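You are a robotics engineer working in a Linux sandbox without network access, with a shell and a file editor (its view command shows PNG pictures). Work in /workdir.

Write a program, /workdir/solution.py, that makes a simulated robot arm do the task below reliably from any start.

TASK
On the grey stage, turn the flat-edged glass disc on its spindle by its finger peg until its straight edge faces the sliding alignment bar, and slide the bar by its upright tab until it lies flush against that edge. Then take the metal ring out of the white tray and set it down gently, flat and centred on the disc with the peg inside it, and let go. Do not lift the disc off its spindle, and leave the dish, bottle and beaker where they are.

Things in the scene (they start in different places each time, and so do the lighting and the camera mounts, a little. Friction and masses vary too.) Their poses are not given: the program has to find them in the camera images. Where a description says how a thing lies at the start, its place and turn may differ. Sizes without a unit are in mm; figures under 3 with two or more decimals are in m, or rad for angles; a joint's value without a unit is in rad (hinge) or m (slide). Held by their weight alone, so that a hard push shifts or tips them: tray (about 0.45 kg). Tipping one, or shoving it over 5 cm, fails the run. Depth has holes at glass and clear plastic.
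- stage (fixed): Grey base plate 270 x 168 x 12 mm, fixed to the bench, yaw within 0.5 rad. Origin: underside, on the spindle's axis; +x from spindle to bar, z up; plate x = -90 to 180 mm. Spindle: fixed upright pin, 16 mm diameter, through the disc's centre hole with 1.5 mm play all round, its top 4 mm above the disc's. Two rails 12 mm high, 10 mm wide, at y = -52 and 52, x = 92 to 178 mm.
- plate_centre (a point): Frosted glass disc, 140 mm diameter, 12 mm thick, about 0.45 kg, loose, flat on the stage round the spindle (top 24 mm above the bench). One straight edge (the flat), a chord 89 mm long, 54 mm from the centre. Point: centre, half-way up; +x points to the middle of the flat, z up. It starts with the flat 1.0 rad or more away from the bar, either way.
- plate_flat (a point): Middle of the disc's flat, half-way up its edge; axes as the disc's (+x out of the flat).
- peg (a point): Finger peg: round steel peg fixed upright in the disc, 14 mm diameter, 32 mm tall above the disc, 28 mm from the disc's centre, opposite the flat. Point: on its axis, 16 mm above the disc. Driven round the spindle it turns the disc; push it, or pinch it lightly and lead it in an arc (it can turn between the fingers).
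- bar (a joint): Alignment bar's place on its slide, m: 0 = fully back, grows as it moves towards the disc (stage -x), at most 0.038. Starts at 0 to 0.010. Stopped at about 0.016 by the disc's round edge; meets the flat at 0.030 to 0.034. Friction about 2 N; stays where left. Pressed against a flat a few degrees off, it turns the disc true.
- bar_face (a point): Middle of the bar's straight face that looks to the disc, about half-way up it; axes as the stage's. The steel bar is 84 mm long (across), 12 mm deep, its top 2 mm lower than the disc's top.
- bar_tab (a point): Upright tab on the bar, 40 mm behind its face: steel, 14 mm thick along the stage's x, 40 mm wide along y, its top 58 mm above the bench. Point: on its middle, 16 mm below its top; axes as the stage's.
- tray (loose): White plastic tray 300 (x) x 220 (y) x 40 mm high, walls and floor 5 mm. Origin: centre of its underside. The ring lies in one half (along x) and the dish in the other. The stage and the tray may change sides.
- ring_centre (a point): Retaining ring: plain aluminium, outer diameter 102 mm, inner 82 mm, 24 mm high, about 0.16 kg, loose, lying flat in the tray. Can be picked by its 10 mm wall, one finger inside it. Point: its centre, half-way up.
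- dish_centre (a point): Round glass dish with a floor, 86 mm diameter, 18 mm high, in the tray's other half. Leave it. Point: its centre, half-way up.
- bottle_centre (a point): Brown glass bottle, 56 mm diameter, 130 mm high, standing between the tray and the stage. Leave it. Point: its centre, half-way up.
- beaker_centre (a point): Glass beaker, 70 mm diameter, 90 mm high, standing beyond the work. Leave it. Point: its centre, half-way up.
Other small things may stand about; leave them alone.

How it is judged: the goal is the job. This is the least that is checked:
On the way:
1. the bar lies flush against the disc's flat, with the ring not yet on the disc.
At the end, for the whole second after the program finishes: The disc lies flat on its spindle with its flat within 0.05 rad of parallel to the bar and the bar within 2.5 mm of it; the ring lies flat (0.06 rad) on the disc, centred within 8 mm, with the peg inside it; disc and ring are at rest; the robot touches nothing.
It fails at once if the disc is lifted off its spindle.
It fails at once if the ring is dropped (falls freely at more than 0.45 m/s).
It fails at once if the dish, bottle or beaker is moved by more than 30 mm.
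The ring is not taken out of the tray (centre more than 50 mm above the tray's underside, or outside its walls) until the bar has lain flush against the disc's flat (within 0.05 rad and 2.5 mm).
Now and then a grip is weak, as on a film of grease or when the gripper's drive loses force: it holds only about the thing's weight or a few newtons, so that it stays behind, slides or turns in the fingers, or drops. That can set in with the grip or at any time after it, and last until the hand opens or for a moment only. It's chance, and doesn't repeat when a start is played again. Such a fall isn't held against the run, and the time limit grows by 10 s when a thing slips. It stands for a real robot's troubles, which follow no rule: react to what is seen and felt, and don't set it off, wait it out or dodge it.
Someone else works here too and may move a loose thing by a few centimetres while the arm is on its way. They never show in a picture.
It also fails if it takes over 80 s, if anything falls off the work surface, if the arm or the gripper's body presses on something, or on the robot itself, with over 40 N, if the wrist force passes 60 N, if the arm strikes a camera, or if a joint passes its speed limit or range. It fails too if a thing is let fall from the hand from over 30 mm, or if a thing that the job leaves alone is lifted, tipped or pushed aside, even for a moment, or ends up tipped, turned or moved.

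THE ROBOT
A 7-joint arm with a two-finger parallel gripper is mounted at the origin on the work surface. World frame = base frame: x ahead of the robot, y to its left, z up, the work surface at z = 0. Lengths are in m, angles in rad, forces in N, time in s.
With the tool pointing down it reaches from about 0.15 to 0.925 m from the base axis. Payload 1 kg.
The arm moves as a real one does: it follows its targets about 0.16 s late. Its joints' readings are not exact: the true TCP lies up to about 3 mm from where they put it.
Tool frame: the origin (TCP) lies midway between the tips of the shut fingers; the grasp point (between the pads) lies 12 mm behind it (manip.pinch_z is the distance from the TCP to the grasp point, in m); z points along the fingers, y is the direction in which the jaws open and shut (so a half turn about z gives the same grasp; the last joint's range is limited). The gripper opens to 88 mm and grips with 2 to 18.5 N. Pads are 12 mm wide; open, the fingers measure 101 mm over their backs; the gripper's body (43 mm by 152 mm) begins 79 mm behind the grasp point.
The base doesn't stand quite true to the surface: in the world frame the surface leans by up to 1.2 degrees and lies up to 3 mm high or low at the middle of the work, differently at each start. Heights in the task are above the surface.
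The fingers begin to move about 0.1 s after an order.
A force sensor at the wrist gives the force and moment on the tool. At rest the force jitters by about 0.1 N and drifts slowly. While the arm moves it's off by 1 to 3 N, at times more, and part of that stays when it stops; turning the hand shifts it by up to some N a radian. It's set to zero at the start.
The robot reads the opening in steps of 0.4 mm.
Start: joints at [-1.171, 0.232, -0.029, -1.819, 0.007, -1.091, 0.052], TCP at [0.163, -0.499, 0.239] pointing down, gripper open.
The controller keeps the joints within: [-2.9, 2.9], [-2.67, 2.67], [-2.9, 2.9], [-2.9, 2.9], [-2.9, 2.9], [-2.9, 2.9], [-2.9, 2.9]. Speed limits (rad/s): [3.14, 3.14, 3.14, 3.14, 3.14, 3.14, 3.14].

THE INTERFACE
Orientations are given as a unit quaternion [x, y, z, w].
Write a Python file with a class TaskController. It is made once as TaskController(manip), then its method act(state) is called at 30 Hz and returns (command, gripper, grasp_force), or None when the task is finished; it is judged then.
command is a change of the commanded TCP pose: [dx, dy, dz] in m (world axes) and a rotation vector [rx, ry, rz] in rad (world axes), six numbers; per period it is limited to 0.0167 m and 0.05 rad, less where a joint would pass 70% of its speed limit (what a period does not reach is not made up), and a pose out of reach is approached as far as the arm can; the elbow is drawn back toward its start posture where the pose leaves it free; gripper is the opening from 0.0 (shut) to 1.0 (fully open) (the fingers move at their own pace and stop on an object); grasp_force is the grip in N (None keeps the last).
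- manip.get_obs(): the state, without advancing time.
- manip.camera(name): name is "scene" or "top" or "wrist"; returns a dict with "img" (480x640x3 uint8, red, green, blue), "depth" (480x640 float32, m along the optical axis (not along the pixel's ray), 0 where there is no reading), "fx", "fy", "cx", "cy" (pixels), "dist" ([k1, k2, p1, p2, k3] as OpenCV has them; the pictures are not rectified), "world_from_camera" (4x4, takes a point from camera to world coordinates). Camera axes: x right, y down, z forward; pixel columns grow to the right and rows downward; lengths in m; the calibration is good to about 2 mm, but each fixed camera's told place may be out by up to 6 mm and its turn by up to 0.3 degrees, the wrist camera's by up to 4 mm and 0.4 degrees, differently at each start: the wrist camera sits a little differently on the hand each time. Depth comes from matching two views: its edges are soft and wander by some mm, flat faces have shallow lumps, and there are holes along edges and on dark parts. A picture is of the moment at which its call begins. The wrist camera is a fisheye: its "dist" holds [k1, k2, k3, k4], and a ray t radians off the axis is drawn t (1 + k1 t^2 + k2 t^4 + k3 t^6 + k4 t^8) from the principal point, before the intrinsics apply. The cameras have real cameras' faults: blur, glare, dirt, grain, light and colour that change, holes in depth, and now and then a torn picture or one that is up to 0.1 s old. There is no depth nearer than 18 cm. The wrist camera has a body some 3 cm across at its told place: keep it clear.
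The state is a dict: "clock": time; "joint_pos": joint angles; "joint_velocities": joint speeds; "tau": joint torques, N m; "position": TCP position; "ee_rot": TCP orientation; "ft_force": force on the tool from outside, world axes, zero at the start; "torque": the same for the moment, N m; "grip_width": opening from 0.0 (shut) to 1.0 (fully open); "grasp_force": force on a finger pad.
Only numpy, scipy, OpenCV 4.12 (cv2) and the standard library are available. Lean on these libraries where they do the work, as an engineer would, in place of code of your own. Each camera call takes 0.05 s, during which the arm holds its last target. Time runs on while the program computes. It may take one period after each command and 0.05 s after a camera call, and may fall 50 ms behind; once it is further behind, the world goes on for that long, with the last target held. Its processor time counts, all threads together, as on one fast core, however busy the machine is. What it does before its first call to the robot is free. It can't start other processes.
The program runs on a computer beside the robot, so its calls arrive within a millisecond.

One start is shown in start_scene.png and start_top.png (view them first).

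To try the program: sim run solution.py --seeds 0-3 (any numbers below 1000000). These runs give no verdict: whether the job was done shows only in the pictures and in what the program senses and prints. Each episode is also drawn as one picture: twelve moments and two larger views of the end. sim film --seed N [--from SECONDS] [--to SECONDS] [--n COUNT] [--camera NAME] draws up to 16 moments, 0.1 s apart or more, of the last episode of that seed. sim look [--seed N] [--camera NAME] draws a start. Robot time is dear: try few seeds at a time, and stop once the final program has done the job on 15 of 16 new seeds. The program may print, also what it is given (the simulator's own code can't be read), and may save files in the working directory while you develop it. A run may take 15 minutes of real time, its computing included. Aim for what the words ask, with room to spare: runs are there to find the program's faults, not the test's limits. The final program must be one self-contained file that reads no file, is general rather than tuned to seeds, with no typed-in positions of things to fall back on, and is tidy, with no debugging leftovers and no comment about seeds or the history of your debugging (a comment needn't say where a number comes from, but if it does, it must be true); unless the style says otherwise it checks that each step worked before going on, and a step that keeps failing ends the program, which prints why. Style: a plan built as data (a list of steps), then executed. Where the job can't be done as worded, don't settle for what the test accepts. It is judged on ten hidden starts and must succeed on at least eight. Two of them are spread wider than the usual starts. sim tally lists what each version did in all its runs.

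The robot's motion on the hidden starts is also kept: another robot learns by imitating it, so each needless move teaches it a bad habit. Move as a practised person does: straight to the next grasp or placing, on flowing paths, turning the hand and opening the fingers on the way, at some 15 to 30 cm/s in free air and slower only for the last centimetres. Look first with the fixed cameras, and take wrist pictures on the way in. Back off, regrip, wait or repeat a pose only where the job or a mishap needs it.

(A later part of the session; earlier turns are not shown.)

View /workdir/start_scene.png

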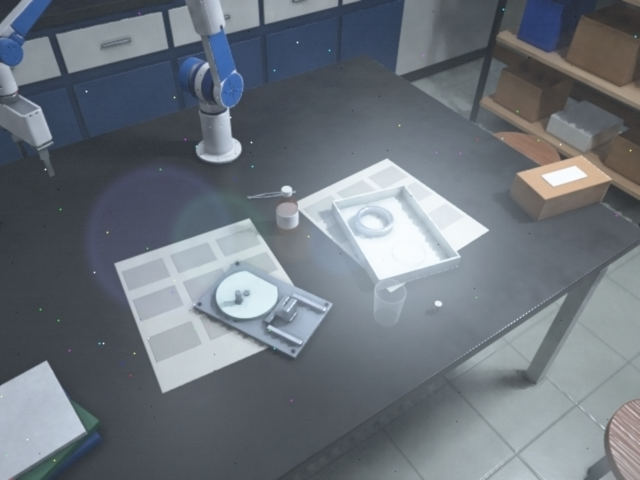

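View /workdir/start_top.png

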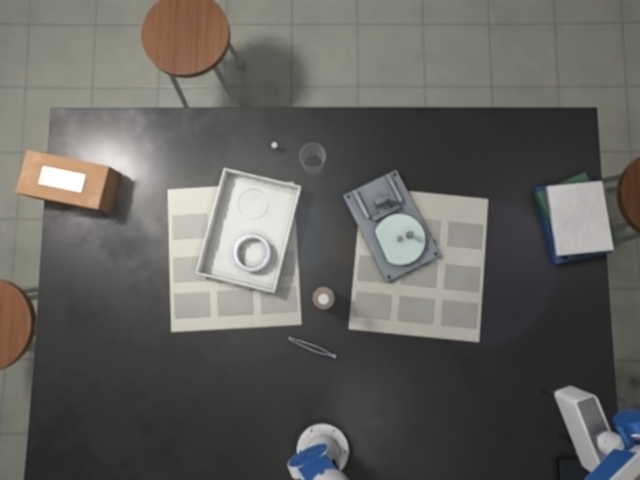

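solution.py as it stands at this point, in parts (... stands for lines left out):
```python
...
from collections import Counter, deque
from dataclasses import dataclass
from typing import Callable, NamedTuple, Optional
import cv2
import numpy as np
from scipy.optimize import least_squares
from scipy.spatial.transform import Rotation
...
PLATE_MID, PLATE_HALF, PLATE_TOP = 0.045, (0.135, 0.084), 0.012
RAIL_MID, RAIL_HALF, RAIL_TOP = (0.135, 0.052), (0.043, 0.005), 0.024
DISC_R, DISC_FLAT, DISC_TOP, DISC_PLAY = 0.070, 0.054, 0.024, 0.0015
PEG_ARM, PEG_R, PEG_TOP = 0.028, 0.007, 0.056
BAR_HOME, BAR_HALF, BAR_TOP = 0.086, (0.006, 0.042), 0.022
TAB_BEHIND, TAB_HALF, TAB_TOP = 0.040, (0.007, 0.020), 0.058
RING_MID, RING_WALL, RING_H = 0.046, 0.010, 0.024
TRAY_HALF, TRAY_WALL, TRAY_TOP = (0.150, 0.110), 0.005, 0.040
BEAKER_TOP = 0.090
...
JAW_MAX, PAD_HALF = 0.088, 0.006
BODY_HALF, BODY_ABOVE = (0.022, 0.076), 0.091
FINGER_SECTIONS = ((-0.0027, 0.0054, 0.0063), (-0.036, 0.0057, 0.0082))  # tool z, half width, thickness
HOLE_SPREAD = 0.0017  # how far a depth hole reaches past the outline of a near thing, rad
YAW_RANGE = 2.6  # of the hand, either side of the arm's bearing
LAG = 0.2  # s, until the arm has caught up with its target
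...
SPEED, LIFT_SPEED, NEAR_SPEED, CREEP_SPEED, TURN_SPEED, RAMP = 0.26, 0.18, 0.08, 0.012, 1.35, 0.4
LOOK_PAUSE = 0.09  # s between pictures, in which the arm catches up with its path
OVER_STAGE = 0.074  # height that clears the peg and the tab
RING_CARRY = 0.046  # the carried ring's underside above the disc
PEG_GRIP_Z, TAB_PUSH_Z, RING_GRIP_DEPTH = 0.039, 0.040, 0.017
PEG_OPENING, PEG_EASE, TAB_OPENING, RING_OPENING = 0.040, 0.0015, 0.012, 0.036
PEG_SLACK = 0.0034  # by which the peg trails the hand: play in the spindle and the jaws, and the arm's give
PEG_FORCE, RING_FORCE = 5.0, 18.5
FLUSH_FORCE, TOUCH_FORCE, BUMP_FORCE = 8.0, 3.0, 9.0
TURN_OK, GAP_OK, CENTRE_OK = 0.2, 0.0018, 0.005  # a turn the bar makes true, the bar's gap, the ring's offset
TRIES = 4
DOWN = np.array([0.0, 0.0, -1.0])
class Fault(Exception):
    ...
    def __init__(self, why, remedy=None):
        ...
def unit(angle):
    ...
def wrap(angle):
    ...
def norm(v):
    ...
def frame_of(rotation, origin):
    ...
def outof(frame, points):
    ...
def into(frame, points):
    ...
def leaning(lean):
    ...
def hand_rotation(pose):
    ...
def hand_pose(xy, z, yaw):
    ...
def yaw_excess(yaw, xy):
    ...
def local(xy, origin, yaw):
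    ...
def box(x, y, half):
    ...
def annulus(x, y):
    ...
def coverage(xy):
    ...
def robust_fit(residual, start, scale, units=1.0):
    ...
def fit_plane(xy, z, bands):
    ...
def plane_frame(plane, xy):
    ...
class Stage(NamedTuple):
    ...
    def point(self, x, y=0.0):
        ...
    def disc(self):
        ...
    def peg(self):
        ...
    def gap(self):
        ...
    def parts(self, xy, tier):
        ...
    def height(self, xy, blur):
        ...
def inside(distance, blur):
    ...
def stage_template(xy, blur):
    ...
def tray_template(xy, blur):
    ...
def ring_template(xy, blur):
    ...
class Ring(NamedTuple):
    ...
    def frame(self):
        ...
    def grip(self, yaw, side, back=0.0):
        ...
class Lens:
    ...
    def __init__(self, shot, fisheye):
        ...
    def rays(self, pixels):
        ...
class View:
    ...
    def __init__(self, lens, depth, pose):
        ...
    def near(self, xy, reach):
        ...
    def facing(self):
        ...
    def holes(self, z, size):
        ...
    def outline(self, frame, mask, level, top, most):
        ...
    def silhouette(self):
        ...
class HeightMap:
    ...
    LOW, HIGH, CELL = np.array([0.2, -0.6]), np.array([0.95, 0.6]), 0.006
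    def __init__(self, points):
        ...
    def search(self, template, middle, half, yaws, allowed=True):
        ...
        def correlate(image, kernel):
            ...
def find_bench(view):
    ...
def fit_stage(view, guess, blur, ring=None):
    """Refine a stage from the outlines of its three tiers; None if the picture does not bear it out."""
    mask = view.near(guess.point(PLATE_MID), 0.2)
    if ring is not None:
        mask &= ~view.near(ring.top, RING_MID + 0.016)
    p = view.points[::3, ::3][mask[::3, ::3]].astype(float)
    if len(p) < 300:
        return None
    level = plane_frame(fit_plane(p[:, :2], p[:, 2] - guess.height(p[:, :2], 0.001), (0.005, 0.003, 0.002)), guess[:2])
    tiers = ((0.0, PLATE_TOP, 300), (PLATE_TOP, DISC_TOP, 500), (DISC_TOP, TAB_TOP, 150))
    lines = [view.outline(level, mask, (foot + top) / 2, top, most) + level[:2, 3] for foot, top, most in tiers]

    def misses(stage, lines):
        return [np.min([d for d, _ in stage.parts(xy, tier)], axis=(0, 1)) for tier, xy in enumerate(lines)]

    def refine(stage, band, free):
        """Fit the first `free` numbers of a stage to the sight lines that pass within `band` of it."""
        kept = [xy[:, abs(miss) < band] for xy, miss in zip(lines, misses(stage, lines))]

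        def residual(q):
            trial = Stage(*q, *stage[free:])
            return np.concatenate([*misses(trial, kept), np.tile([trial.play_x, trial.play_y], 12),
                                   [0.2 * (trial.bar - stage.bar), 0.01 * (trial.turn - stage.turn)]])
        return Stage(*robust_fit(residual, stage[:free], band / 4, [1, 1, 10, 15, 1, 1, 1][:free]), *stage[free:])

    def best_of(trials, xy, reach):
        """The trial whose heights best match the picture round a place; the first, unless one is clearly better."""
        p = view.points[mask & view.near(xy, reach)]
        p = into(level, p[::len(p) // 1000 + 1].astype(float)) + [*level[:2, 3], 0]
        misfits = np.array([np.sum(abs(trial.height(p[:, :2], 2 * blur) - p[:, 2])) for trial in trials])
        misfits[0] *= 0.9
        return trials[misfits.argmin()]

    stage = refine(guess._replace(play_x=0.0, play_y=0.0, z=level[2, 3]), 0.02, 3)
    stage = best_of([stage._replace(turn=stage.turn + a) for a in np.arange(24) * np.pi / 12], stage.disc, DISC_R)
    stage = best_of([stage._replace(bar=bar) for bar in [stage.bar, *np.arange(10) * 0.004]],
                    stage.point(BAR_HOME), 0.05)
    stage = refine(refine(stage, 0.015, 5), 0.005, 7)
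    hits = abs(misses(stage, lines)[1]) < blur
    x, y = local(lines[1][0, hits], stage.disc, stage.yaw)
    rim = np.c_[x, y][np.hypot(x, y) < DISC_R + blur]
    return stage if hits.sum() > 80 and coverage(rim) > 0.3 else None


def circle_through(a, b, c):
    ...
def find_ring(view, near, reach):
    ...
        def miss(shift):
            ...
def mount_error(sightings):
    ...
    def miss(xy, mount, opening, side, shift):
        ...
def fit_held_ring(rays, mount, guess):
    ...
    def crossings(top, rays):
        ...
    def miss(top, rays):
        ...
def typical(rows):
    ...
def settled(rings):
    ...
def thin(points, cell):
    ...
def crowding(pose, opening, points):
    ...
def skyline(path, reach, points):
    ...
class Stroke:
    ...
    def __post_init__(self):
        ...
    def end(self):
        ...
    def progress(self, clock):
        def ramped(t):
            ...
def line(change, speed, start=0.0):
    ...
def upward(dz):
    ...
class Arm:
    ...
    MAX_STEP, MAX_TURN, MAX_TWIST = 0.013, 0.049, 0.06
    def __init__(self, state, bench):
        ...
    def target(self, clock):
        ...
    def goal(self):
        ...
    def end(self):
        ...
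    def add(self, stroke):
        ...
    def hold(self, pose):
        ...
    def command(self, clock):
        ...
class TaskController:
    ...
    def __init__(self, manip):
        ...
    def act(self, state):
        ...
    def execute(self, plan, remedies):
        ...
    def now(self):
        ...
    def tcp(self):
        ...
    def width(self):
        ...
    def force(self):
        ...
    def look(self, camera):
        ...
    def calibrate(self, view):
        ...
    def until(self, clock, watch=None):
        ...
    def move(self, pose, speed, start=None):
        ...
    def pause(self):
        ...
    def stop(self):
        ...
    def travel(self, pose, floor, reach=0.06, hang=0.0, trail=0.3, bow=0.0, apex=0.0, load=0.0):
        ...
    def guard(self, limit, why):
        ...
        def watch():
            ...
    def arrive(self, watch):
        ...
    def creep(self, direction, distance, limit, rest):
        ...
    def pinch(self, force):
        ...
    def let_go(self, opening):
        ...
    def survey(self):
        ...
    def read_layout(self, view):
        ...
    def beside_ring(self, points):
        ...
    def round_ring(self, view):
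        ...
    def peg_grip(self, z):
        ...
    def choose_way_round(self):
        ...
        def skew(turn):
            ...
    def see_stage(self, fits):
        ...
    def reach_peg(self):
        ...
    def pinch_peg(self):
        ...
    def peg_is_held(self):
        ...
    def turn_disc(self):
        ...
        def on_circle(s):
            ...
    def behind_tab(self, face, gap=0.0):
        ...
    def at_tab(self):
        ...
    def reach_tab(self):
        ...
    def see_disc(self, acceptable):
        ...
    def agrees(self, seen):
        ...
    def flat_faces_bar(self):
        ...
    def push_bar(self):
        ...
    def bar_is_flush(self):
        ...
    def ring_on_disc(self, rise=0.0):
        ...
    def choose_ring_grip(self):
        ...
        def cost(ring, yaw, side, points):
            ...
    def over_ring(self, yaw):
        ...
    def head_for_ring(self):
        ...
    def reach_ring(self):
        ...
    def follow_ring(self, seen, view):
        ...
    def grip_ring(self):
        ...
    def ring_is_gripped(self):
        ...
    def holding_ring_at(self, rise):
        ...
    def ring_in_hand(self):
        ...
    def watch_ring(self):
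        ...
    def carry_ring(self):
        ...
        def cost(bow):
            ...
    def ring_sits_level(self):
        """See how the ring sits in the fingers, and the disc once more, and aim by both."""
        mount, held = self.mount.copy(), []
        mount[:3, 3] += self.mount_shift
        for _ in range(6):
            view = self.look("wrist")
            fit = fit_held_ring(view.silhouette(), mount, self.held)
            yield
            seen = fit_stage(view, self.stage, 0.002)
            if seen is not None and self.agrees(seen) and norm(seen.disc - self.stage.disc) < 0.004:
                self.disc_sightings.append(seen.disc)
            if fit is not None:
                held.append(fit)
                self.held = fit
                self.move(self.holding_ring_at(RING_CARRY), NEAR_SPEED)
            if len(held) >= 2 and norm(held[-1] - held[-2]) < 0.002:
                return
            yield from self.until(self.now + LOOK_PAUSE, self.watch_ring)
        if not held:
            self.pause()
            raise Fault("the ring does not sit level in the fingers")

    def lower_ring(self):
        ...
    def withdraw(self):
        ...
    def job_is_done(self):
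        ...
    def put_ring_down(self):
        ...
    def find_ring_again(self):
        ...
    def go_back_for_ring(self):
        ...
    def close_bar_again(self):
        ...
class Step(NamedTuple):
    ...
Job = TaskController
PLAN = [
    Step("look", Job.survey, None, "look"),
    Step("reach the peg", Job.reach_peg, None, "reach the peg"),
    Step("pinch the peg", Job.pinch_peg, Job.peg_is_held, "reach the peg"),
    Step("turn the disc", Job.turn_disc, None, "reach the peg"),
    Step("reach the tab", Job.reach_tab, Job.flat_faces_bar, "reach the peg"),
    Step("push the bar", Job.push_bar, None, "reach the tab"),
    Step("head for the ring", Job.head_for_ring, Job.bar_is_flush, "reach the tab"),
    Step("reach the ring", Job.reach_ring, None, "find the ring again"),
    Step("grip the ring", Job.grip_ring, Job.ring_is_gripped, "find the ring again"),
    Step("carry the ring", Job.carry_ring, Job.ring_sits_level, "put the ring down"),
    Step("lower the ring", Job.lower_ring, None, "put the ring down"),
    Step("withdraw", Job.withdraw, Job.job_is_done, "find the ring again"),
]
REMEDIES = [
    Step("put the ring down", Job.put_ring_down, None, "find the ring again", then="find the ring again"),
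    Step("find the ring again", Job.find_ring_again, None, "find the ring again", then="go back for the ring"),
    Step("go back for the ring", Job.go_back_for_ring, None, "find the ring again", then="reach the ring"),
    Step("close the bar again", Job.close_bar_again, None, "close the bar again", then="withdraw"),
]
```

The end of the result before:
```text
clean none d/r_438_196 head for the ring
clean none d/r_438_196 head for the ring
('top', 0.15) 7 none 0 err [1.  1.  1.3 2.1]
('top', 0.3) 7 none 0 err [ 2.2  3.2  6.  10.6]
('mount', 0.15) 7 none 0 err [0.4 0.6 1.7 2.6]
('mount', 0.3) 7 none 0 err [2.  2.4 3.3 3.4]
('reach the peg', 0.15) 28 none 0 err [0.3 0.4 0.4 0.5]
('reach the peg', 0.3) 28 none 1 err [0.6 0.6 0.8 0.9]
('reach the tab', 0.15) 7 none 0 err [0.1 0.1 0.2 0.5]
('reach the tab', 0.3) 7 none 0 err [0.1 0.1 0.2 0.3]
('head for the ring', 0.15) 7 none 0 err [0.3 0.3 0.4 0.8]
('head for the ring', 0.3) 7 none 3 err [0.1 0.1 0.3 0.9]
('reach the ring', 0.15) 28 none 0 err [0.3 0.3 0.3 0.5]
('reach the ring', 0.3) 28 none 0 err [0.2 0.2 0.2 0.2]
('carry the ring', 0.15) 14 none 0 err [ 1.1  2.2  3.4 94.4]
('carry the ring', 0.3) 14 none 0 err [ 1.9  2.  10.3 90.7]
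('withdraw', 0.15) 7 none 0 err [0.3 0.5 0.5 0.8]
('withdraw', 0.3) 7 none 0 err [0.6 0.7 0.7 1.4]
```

```bash
cd /workdir; cat > t8.py <<'E'
import solution
from solution import *
import pickle,glob,sys
cov=solution.coverage; last=[0]
def c2(x): last[0]=cov(x); return 1
solution.coverage=c2; ims=[]
for dn in sorted(glob.glob('d/r_*')):
    D=pickle.load(open(dn+'/log.pkl','rb')); B=D['bench']; S=Stage(*D['stage']); L=None; out=[]
    for f in sorted(glob.glob(dn+'/p*')):
        n,cur,st,sh,ms=pickle.load(open(f,'rb'))
        if cur!='head for the ring': continue
        pose=sh['world_from_camera'].copy(); pose[:3,3]+=Rotation.from_quat(st['ee_rot']).apply(ms)
        v=View(Lens(sh,True),sh['depth'],np.linalg.inv(B)@pose); s=fit_stage(v,S,.002); out.append((round(last[0],2),s and round(float(s.gap)*1000,1)))
        if dn=='d/r_438_196': ims.append(sh['img'][...,::-1])
    print(dn,out)
cv2.imwrite('d/w.png',np.hstack(ims))
E
python3 t8.py
```

View /workdir/d/w.png

```text
d/r_389_290 [(0.33, -0.4)]
d/r_397_-250 [(0.42, 0.5)]
d/r_398_-248 [(0.36, 0.4)]
d/r_430_141 [(0.22, 24.1), (0.42, 23.5), (0.47, 23.4), (0.33, 0.5)]
d/r_431_140 [(0.44, -0.2)]
d/r_437_197 [(0.31, -0.5)]
d/r_438_196 [(0.25, -0.2), (0.25, -0.8), (0.36, 0.2)]
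d/r_443_-314 [(0.36, 0.1)]
d/r_444_-313 [(0.39, -0.3)]
d/r_453_277 [(0.28, -0.3), (0.31, 0.1)]
d/r_454_277 [(0.31, -0.4)]
d/r_457_-217 [(0.39, -0.1)]
d/r_457_-218 [(0.33, -0.4)]
d/r_461_-225 [(0.44, 0.1)]
d/r_462_-226 [(0.5, 0.1)]
d/r_475_-134 [(0.42, -0.1)]
d/r_500_101 [(0.36, -0.1)]
d/r_501_100 [(0.28, -0.3), (0.39, 0.4), (0.56, 0.2)]
d/r_508_-107 [(0.44, -0.1)]
d/r_509_-107 [(0.36, -0.4)]
d/r_522_-279 [(0.47, -0.4)]
d/r_529_157 [(0.36, 0.6)]
d/r_529_158 [(0.42, -0.5)]
d/r_577_80 [(0.42, 0.1)]
```

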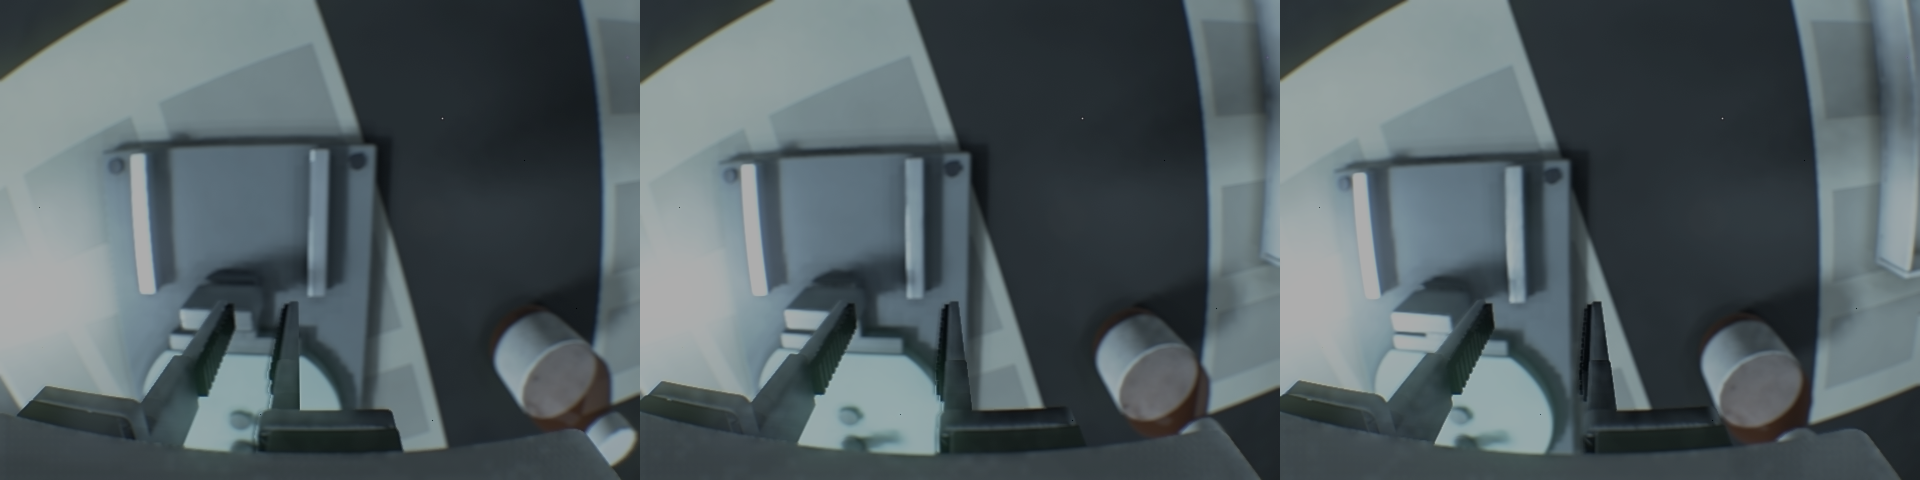

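```bash
cd /workdir; sed -i 's/coverage(rim) > 0.3/coverage(rim) > 0.18/; s/                self.held = fit$/                self.held = typical(held)/' solution.py; awk 'length>120{print FILENAME": "FNR}' solution.py; python3 -m pyflakes solution.py 2>/dev/null; sed -n 1,60p solution.py; sed -n '/^class TaskController/,$p' solution.py | head -420
```

```text
"""Turn the glass disc's flat to the alignment bar, close the bar on it, and set the ring on the disc.

The fixed cameras give the layout; wrist depth pictures taken on the way in refine it.  Planning is done in
the bench frame (z = 0 on the work surface).  A hand pose is [x, y, z, yaw, lean about x, lean about y].
The job is the list PLAN at the end of this file.
"""
from collections import Counter, deque
from dataclasses import dataclass
from typing import Callable, NamedTuple, Optional

import cv2
import numpy as np
from scipy.optimize import least_squares
from scipy.spatial.transform import Rotation

cv2.setNumThreads(1)

# The parts (m).  Heights are above the bench, x and y in the stage's frame.
PLATE_MID, PLATE_HALF, PLATE_TOP = 0.045, (0.135, 0.084), 0.012
RAIL_MID, RAIL_HALF, RAIL_TOP = (0.135, 0.052), (0.043, 0.005), 0.024
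DISC_R, DISC_FLAT, DISC_TOP, DISC_PLAY = 0.070, 0.054, 0.024, 0.0015
PEG_ARM, PEG_R, PEG_TOP = 0.028, 0.007, 0.056
BAR_HOME, BAR_HALF, BAR_TOP = 0.086, (0.006, 0.042), 0.022
TAB_BEHIND, TAB_HALF, TAB_TOP = 0.040, (0.007, 0.020), 0.058
RING_MID, RING_WALL, RING_H = 0.046, 0.010, 0.024
TRAY_HALF, TRAY_WALL, TRAY_TOP = (0.150, 0.110), 0.005, 0.040
BEAKER_TOP = 0.090

# The hand (m, rad).
JAW_MAX, PAD_HALF = 0.088, 0.006
BODY_HALF, BODY_ABOVE = (0.022, 0.076), 0.091
FINGER_SECTIONS = ((-0.0027, 0.0054, 0.0063), (-0.036, 0.0057, 0.0082))  # tool z, half width, thickness
HOLE_SPREAD = 0.0017  # how far a depth hole reaches past the outline of a near thing, rad
YAW_RANGE = 2.6  # of the hand, either side of the arm's bearing
LAG = 0.2  # s, until the arm has caught up with its target

# How the job is done.
SPEED, LIFT_SPEED, NEAR_SPEED, CREEP_SPEED, TURN_SPEED, RAMP = 0.26, 0.18, 0.08, 0.012, 1.35, 0.4
LOOK_PAUSE = 0.09  # s between pictures, in which the arm catches up with its path
OVER_STAGE = 0.074  # height that clears the peg and the tab
RING_CARRY = 0.046  # the carried ring's underside above the disc
PEG_GRIP_Z, TAB_PUSH_Z, RING_GRIP_DEPTH = 0.039, 0.040, 0.017
PEG_OPENING, PEG_EASE, TAB_OPENING, RING_OPENING = 0.040, 0.0015, 0.012, 0.036
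PEG_SLACK = 0.0034  # by which the peg trails the hand: play in the spindle and the jaws, and the arm's give
PEG_FORCE, RING_FORCE = 5.0, 18.5
FLUSH_FORCE, TOUCH_FORCE, BUMP_FORCE = 8.0, 3.0, 9.0
TURN_OK, GAP_OK, CENTRE_OK = 0.2, 0.0018, 0.005  # a turn the bar makes true, the bar's gap, the ring's offset
TRIES = 4
DOWN = np.array([0.0, 0.0, -1.0])


class Fault(Exception):
    """A step did not work; `remedy` names the step to go to, if not the usual one."""

    def __init__(self, why, remedy=None):
        super().__init__(why)
        self.remedy = remedy


# ---------------------------------------------------------------- geometry
class TaskController:
    """Runs PLAN.  Steps and checks are generators that yield once per control period and raise Fault."""

    def __init__(self, manip):
        self.manip = manip
        self.state, self.forces = None, deque(maxlen=5)
        self.opening, self.grip_force = JAW_MAX, PEG_FORCE
        self.arm, self.bench, self.lenses = None, np.eye(4), {}
        self.finger_sightings, self.mount, self.mount_shift = [], None, np.zeros(3)
        self.stage = self.ring = None
        self.disc_sightings = []  # of the disc's centre, once the bar holds it against the spindle
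        self.tall = self.dish = self.clutter = None  # points to keep clear of: on the way, and round the ring
        self.skew = 0.0  # the jaws' angle from the peg's direction of travel
        self.side = self.place_yaw = self.held = self.held_width = None
        self.crossing = None  # the level stroke of the latest journey
        self.job = self.execute(PLAN, REMEDIES)

    def act(self, state):
        self.state = state
        self.forces.append(np.array(state["ft_force"]))
        if next(self.job, "over") == "over":
            return None
        command = np.zeros(6) if self.arm is None else self.arm.command(self.now)
        return command, self.opening / JAW_MAX, self.grip_force

    def execute(self, plan, remedies):
        steps = {step.name: step for step in plan + remedies}
        following = {step.name: after.name for step, after in zip(plan, plan[1:])}
        name, faults = plan[0].name, Counter()
        while name is not None:
            step = steps[name]
            try:
                shortcut = yield from step.do(self)
                if step.check:
                    yield from step.check(self)
                name = shortcut or step.then or following.get(name)
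            except Fault as fault:
                faults[name] += 1
                print(f"{self.now:.1f} s, {name}: {fault}")
                if faults[name] >= TRIES:
                    print(f"Stopped: '{name}' failed {TRIES} times.")
                    return
                name = fault.remedy or step.remedy
                yield
        print(f"Done at {self.now:.1f} s.")

    # ---- senses

    @property
    def now(self):
        return self.manip.get_obs()["clock"]

    @property
    def tcp(self):
        return into(self.bench, np.array(self.state["position"]))

    @property
    def width(self):
        return self.state["grip_width"] * JAW_MAX

    @property
    def force(self):
        return np.mean(self.forces, axis=0)

    def look(self, camera):
        state = self.manip.get_obs()
        shot = self.manip.camera(camera)
        if camera not in self.lenses:
            self.lenses[camera] = Lens(shot, fisheye=camera == "wrist")
        pose = np.array(shot["world_from_camera"])
        if camera == "wrist":
            tool = frame_of(Rotation.from_quat(state["ee_rot"]), state["position"])
            if self.mount is None:
                self.mount = np.linalg.inv(tool) @ pose
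            pose[:3, 3] += tool[:3, :3] @ self.mount_shift
        return View(self.lenses[camera], shot["depth"], np.linalg.inv(self.bench) @ pose)

    def calibrate(self, view):
        self.finger_sightings.append((view.silhouette(), self.mount, self.width))
        self.mount_shift = mount_error(self.finger_sightings)

    # ---- movements

    def until(self, clock, watch=None):
        while self.now < clock:
            if watch:
                watch()
            yield

    def move(self, pose, speed, start=None):
        return self.arm.add(line(pose - self.arm.goal, speed, self.now if start is None else start))

    def pause(self):
        """Give up the strokes under way."""
        self.arm.hold(self.arm.target(self.now))

    def stop(self):
        """Give up the strokes under way and stay where the hand is, so that it presses no further."""
        self.arm.hold(np.r_[self.tcp, self.arm.target(self.now)[3:]])

    def travel(self, pose, floor, reach=0.06, hang=0.0, trail=0.3, bow=0.0, apex=0.0, load=0.0):
        """Start one arch to a pose: up, across and down, overlapping as far as the things below allow.

        Between its ends the hand stays above `floor`, and `hang` above tall things within `reach`; `bow` bends
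        the way to the left.  It comes down at least `trail` seconds after it has arrived overhead.
        """
        now, begin = max(self.now, self.arm.end - 0.15), self.arm.goal
        change = pose - begin - upward(pose[2] - begin[2])
        length = norm(change[:2])
        bend = np.r_[-change[1], change[0], np.zeros(4)] * bow / max(length, 1e-6)
        across = Stroke(lambda s: s * change + 4 * s * (1 - s) * bend,
                        max(np.hypot(length, 2.5 * bow) / SPEED, norm(change[3:]) / TURN_SPEED))
        times = np.linspace(0, across.duration, 60)
        poses = np.array([begin + across.shape(s) for s in across.progress(times)])
        path = poses[:, :2]
        middle = path + load * unit(poses[:, 3] - np.pi / 2).T
        needed = np.maximum(floor, skyline(middle, reach, self.tall) + hang + 0.02)
        leaving = np.where(norm(path - begin[:2]) > 0.004, needed, 0.0)
        arriving = np.where(norm(path - pose[:2]) > 0.004, needed, 0.0)
        top = max(np.minimum(leaving, arriving).max() + 0.003, begin[2], pose[2], apex)
        up, down = line(upward(top - begin[2]), LIFT_SPEED), line(upward(pose[2] - top), LIFT_SPEED)

        needed = np.minimum(leaving, arriving)
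        delays = np.arange(0, 4, 0.03)
        across.start = now + next(d for d in delays
                                  if (begin[2] + (top - begin[2]) * up.progress(times + d) >= needed).all())
        up.start, times = now, times + across.start
        down.start = max(across.end + trail - down.duration, up.end - up.ramp / 2)
        while (top + (pose[2] - top) * down.progress(times) < needed).any():
            down.start += 0.03
        self.crossing = across
        for stroke in (up, across, down):
            self.arm.add(stroke)

    def guard(self, limit, why):
        """A watch that stops the hand and raises a Fault when it meets something."""
        rest = self.force

        def watch():
            if norm(self.forces[-1] - rest) > limit:
                self.stop()
                raise Fault(why)
        return watch

    def arrive(self, watch):
        """Wait out the strokes, and make up for any distance by which the arm has fallen short."""
        yield from self.until(self.arm.end + LAG / 2, watch)
        if norm(self.tcp - self.arm.goal[:3]) > 0.005:
            yield from self.until(self.arm.end + 2 * LAG, watch)
            short = self.arm.goal[:3] - self.tcp
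            if norm(short) > 0.003:
                self.arm.position = self.arm.position - self.bench[:3, :3] @ short
                yield from self.until(self.now + 2 * LAG, watch)

    def creep(self, direction, distance, limit, rest):
        """Go on slowly until the force against the hand passes the limit; returns whether it did."""
        change = np.r_[direction * distance, np.zeros(3)]
        self.arm.add(line(change, CREEP_SPEED, max(self.now, self.arm.end - 0.25)))
        while self.now < self.arm.end + LAG:
            if (rest - self.forces[-1]) @ direction > limit:
                self.stop()
                return True
            yield
        return False

    def pinch(self, force):
        """Close the fingers and wait until they have stopped."""
        self.opening, self.grip_force = 0.0, force
        widths, deadline = deque(maxlen=3), self.now + 1.5
        yield from self.until(self.now + 0.2)
        while self.now < deadline and (len(widths) < 3 or np.ptp(widths) > 0.0005):
            widths.append(self.width)
            yield

    def let_go(self, opening):
        self.opening, deadline = opening, self.now + 1.0
        free = min(self.width + 0.008, opening - 0.002)
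        while self.width < free and self.now < deadline:
            yield

    # ---- looking first

    def survey(self):
        """Find the bench, the stage, the ring and what stands in the way, with the fixed cameras."""
        for camera in ("top", "scene"):
            self.bench = np.eye(4)
            bench = find_bench(self.look(camera))
            if bench is not None:
                self.bench = bench
                if self.read_layout(self.look(camera)):
                    self.calibrate(self.look("wrist"))
                    self.arm = Arm(self.state, bench)
                    return
            yield
        raise Fault("neither fixed camera shows the stage, the tray and the ring")

    def read_layout(self, view):
        points = view.points[view.sound].astype(float)
        heights, yaws = HeightMap(points), np.linspace(-0.84, 0.84, 13)
        stage_score, spindle, yaw = heights.search(stage_template, PLATE_MID, np.add(PLATE_HALF, 0.015), yaws)
        tray_score, tray, tray_yaw = heights.search(tray_template, 0.0, np.add(TRAY_HALF, 0.015), yaws)
        in_tray = box(*local(heights.xy, tray, tray_yaw), TRAY_HALF) < -0.035
        ring_score, ring, _ = heights.search(ring_template, 0.0, (0.06, 0.06), [0.0], in_tray)
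        if stage_score < 0.8 or tray_score < 0.55 or ring_score < 0.8:
            return False
        self.stage = fit_stage(view, Stage(*spindle, yaw), 0.004)
        if self.stage is None:
            return False
        self.stage = self.stage._replace(turn=wrap(self.stage.turn))
        self.ring = Ring(np.r_[ring, TRAY_WALL + RING_H], np.zeros(2))
        holes = view.holes(TRAY_WALL + RING_H / 2, 1)
        self.dish = self.beside_ring(holes[box(*local(holes, tray, tray_yaw), TRAY_HALF) < -0.015])
        self.clutter = self.round_ring(view)

        glass = view.holes(BEAKER_TOP / 2, 5) * [1, 1, 2]
        x, y = local(glass, self.stage, self.stage.yaw)
        glass = glass[(box(x - PLATE_MID, y, PLATE_HALF) > 0) & (box(*local(glass, tray, tray_yaw), TRAY_HALF) > 0)]
        tall = np.r_[points[(points[:, 2] > OVER_STAGE) & (points[:, 2] < 0.18)], glass]
        self.tall = thin(tall[(tall[:, 0] > 0.25) & (tall[:, 0] < 0.95) & (abs(tall[:, 1]) < 0.55)], 0.01)
        return True

    def beside_ring(self, points):
        x, y, z = into(self.ring.frame, points).T
        return points[(annulus(x, y) > 0.009) & (z > -RING_GRIP_DEPTH - 0.001)]

    def round_ring(self, view):
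        """What stands near the ring, without the ring."""
        points = view.points[view.near(self.ring.top, 0.14) & view.facing()].astype(float)
        return thin(self.beside_ring(np.r_[points, self.dish]), 0.004)

    # ---- the disc

    def peg_grip(self, z):
        return hand_pose(self.stage.peg, self.stage.z + z, self.stage.yaw + self.stage.turn - self.skew)

    def choose_way_round(self):
        """The hand turns with the disc, jaws along the peg's way, skewed only where the wrist's range asks."""
        def skew(turn):
            return yaw_excess(self.stage.yaw + turn, self.stage.peg)

        short = wrap(self.stage.turn)
        turn = min((short, short - np.copysign(2 * np.pi, short)), key=lambda t: abs(t) + 3 * abs(skew(t)))
        self.stage, self.skew = self.stage._replace(turn=turn), skew(turn)

    def see_stage(self, fits):
        """Add a wrist picture's fit of the stage to `fits`, and go by the latest three."""
        view = self.look("wrist")
        stage = fit_stage(view, self.stage, 0.002)
        if stage is not None:
            fits.append(stage._replace(turn=self.stage.turn + wrap(stage.turn - self.stage.turn)))
            self.stage = Stage(*typical(fits[-3:]))
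        return view

    def reach_peg(self):
        """Find the peg with the wrist camera on the way in, then come down astride it."""
        self.opening = PEG_OPENING
        self.choose_way_round()
        self.travel(self.peg_grip(OVER_STAGE), OVER_STAGE, trail=0.55, apex=0.11)
        yield from self.until(self.crossing.end - 0.4)
        fits, last_look = [], self.arm.end - 0.4
        while self.now < last_look or len(fits) < 3:
            if self.now > last_look + 1.5:
                raise Fault("the wrist camera does not find the stage")
            view = self.see_stage(fits)
            if fits:
                if abs(yaw_excess(self.peg_grip(0)[3], self.stage.peg)) > 0.1:
                    self.choose_way_round()
                self.move(self.peg_grip(OVER_STAGE), NEAR_SPEED)
            yield
            if len(self.finger_sightings) < 3:
                self.calibrate(view)
            yield from self.until(self.now + LOOK_PAUSE)
        watch = self.guard(BUMP_FORCE, "the fingers met something on the way down")
        if norm(self.arm.target(self.now + 0.2)[:2] - self.stage.peg) > 0.008:
            yield from self.until(self.arm.end - 0.2)
        self.move(self.peg_grip(PEG_GRIP_Z), NEAR_SPEED)
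        yield from self.arrive(watch)

    def pinch_peg(self):
        yield from self.pinch(PEG_FORCE)

    def peg_is_held(self):
        if abs(self.width - 2 * PEG_R) > 0.003:
            why = f"the fingers closed to {self.width * 1000:.1f} mm, not on the peg"
            yield from self.let_go(PEG_OPENING)
            raise Fault(why)

    def turn_disc(self):
        """Lead the peg round the spindle until it is opposite the bar, and let it go.

        The jaws ease off a little, so that the peg can slide along the pads and is neither lifted nor pressed.
        """
        self.opening = self.width + PEG_EASE
        stage, begin = self.stage, self.arm.goal
        spindle = (stage.disc + stage.point(0.0)) / 2
        slack = np.copysign(PEG_SLACK / PEG_ARM, stage.turn)

        def on_circle(s):
            angle = stage.yaw + (1 - s) * stage.turn
            return hand_pose(spindle - PEG_ARM * unit(angle - s * slack), begin[2], angle - self.skew)

        self.arm.add(Stroke(lambda s: on_circle(s) - on_circle(0) + s * (on_circle(0) - begin),
                            abs(stage.turn) / TURN_SPEED, self.now))
        try:
            yield from self.until(self.arm.end + LAG / 2, self.guard(20.0, "the disc does not turn freely"))
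        except Fault:
            yield from self.let_go(PEG_OPENING)
            raise
        yield from self.let_go(2 * PEG_R + 0.016)
        self.stage = stage._replace(turn=0.0)

    # ---- the bar

    def behind_tab(self, face, gap=0.0):
        """The hand's pose with the fingers `gap` behind the tab when the bar's face is at stage x = `face`."""
        xy = self.stage.point(face + TAB_BEHIND + TAB_HALF[0] + PAD_HALF + gap)
        return hand_pose(xy, self.stage.z + TAB_PUSH_Z, self.stage.yaw)

    def at_tab(self):
        return self.behind_tab(BAR_HOME - self.stage.bar, 0.009)

    def reach_tab(self):
        above = self.stage.z + OVER_STAGE
        self.travel(self.at_tab(), above, reach=0.03, apex=above + 0.008)
        while self.tcp[2] < above - 0.008 and self.now < self.crossing.end:
            yield
        self.opening = TAB_OPENING

    def see_disc(self, acceptable):
        """The stage as the wrist camera sees it now; a second picture has to confirm bad news."""
        seen = []
        for _ in range(5):
            stage = fit_stage(self.look("wrist"), self.stage, 0.002)
            yield
            if stage is not None:
                seen.append(stage._replace(turn=wrap(stage.turn)))
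                if acceptable(seen[-1]) or len(seen) == 2:
                    break
            yield
        if not seen or not acceptable(seen[-1]):
            self.pause()
        if not seen:
            raise Fault("the wrist camera does not find the disc")
        return seen[-1]

    def agrees(self, seen):
        """False for a picture that was late or torn, which puts the stage elsewhere."""
        return norm(seen.point(0.0) - self.stage.point(0.0)) < 0.005

    def flat_faces_bar(self):
        seen = yield from self.see_disc(lambda stage: abs(stage.turn) < TURN_OK)
        if abs(seen.turn) >= TURN_OK:
            self.stage = self.stage._replace(turn=seen.turn)
            raise Fault(f"the flat is still {seen.turn:.2f} rad from the bar")
        if self.agrees(seen):
            self.stage = self.stage._replace(x=seen.x, y=seen.y)
            self.move(self.at_tab(), NEAR_SPEED)

    def push_bar(self):
        """Push the tab from behind until the bar has turned the disc true and stands against it."""
        yield from self.until(self.arm.end - 0.1, self.guard(BUMP_FORCE, "the fingers came down on something"))
        rest, inward = self.force, np.r_[-unit(self.stage.yaw), 0.0]
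        self.move(self.behind_tab(DISC_FLAT - DISC_PLAY, 0.002), NEAR_SPEED / 1.5)
        met = yield from self.creep(inward, 0.010, FLUSH_FORCE, rest)
        self.arm.add(line(np.r_[-0.005 * inward, np.zeros(3)], NEAR_SPEED, self.now))
        self.stage = self.stage._replace(bar=BAR_HOME - DISC_FLAT + DISC_PLAY, play_x=-DISC_PLAY, play_y=0.0)
        self.disc_sightings = [self.stage.disc]
        if not met:
            raise Fault("the bar did not come up against the disc")

    def bar_is_flush(self):
        """The bar hides the flat, but one that is out of true holds the bar off: the gap is the measure."""
        while self.tcp[2] < self.stage.z + 0.07 and self.now < self.crossing.end:
            yield
        self.opening = RING_OPENING
        while self.tcp[2] < self.stage.z + 0.1 and self.now < self.crossing.end:
            yield
        seen = yield from self.see_disc(lambda stage: stage.gap < GAP_OK)
        if seen.gap >= GAP_OK:
            self.stage = self.stage._replace(turn=seen.turn, bar=seen.bar)
            raise Fault(f"the bar stands {seen.gap * 1000:.1f} mm short of flush",
                        "reach the peg" if abs(seen.turn) >= TURN_OK / 2 else None)
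        if self.agrees(seen):
            self.disc_sightings.append(seen.disc)

    # ---- the ring

    def ring_on_disc(self, rise=0.0):
        return Ring(np.r_[typical(self.disc_sightings), self.stage.z + DISC_TOP + RING_H + rise], np.zeros(2))

    def choose_ring_grip(self):
        """The yaw and side of the grip with room for the hand at both ends and the least turning between."""
        now, ring, seat = self.arm.goal[3], self.ring, self.ring_on_disc()
        yaws = now + np.arange(-12, 13) * np.pi / 12
        near_ring = np.r_[self.clutter, self.tall[norm(self.tall[:, :2] - ring.top[:2]) < 0.2]]
        near_seat = self.tall[norm(self.tall[:, :2] - seat.top[:2]) < 0.2]

        def cost(ring, yaw, side, points):
            pose = ring.grip(yaw, side)
            if yaw_excess(yaw, pose):
                return 100.0
            low = ring.top[2] - RING_GRIP_DEPTH - pose[2]
            return 6 * crowding(pose, RING_OPENING, points) ** 2 + 30 * low

        choices = []
        for side in (1, -1):
            pick = np.array([cost(ring, yaw, side, near_ring) for yaw in yaws]) + 0.5 * abs(yaws - now)
            place = np.array([cost(seat, yaw, side, near_seat) for yaw in yaws])
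            place += 100 * (abs(wrap(yaws + side * np.pi / 2 - self.stage.yaw)) > 1.9)  # the peg's side
            total = pick[:, None] + place + 0.5 * abs(yaws[:, None] - yaws)
            i, j = np.unravel_index(total.argmin(), total.shape)
            choices.append((total[i, j] - 0.3 * (side == self.side), yaws[i], side, yaws[j]))
        _, yaw, self.side, self.place_yaw = min(choices)
        return yaw

    def over_ring(self, yaw):
        return self.ring.grip(yaw, self.side, RING_GRIP_DEPTH + 0.034)

    def head_for_ring(self):
        pose = self.over_ring(self.choose_ring_grip())
```

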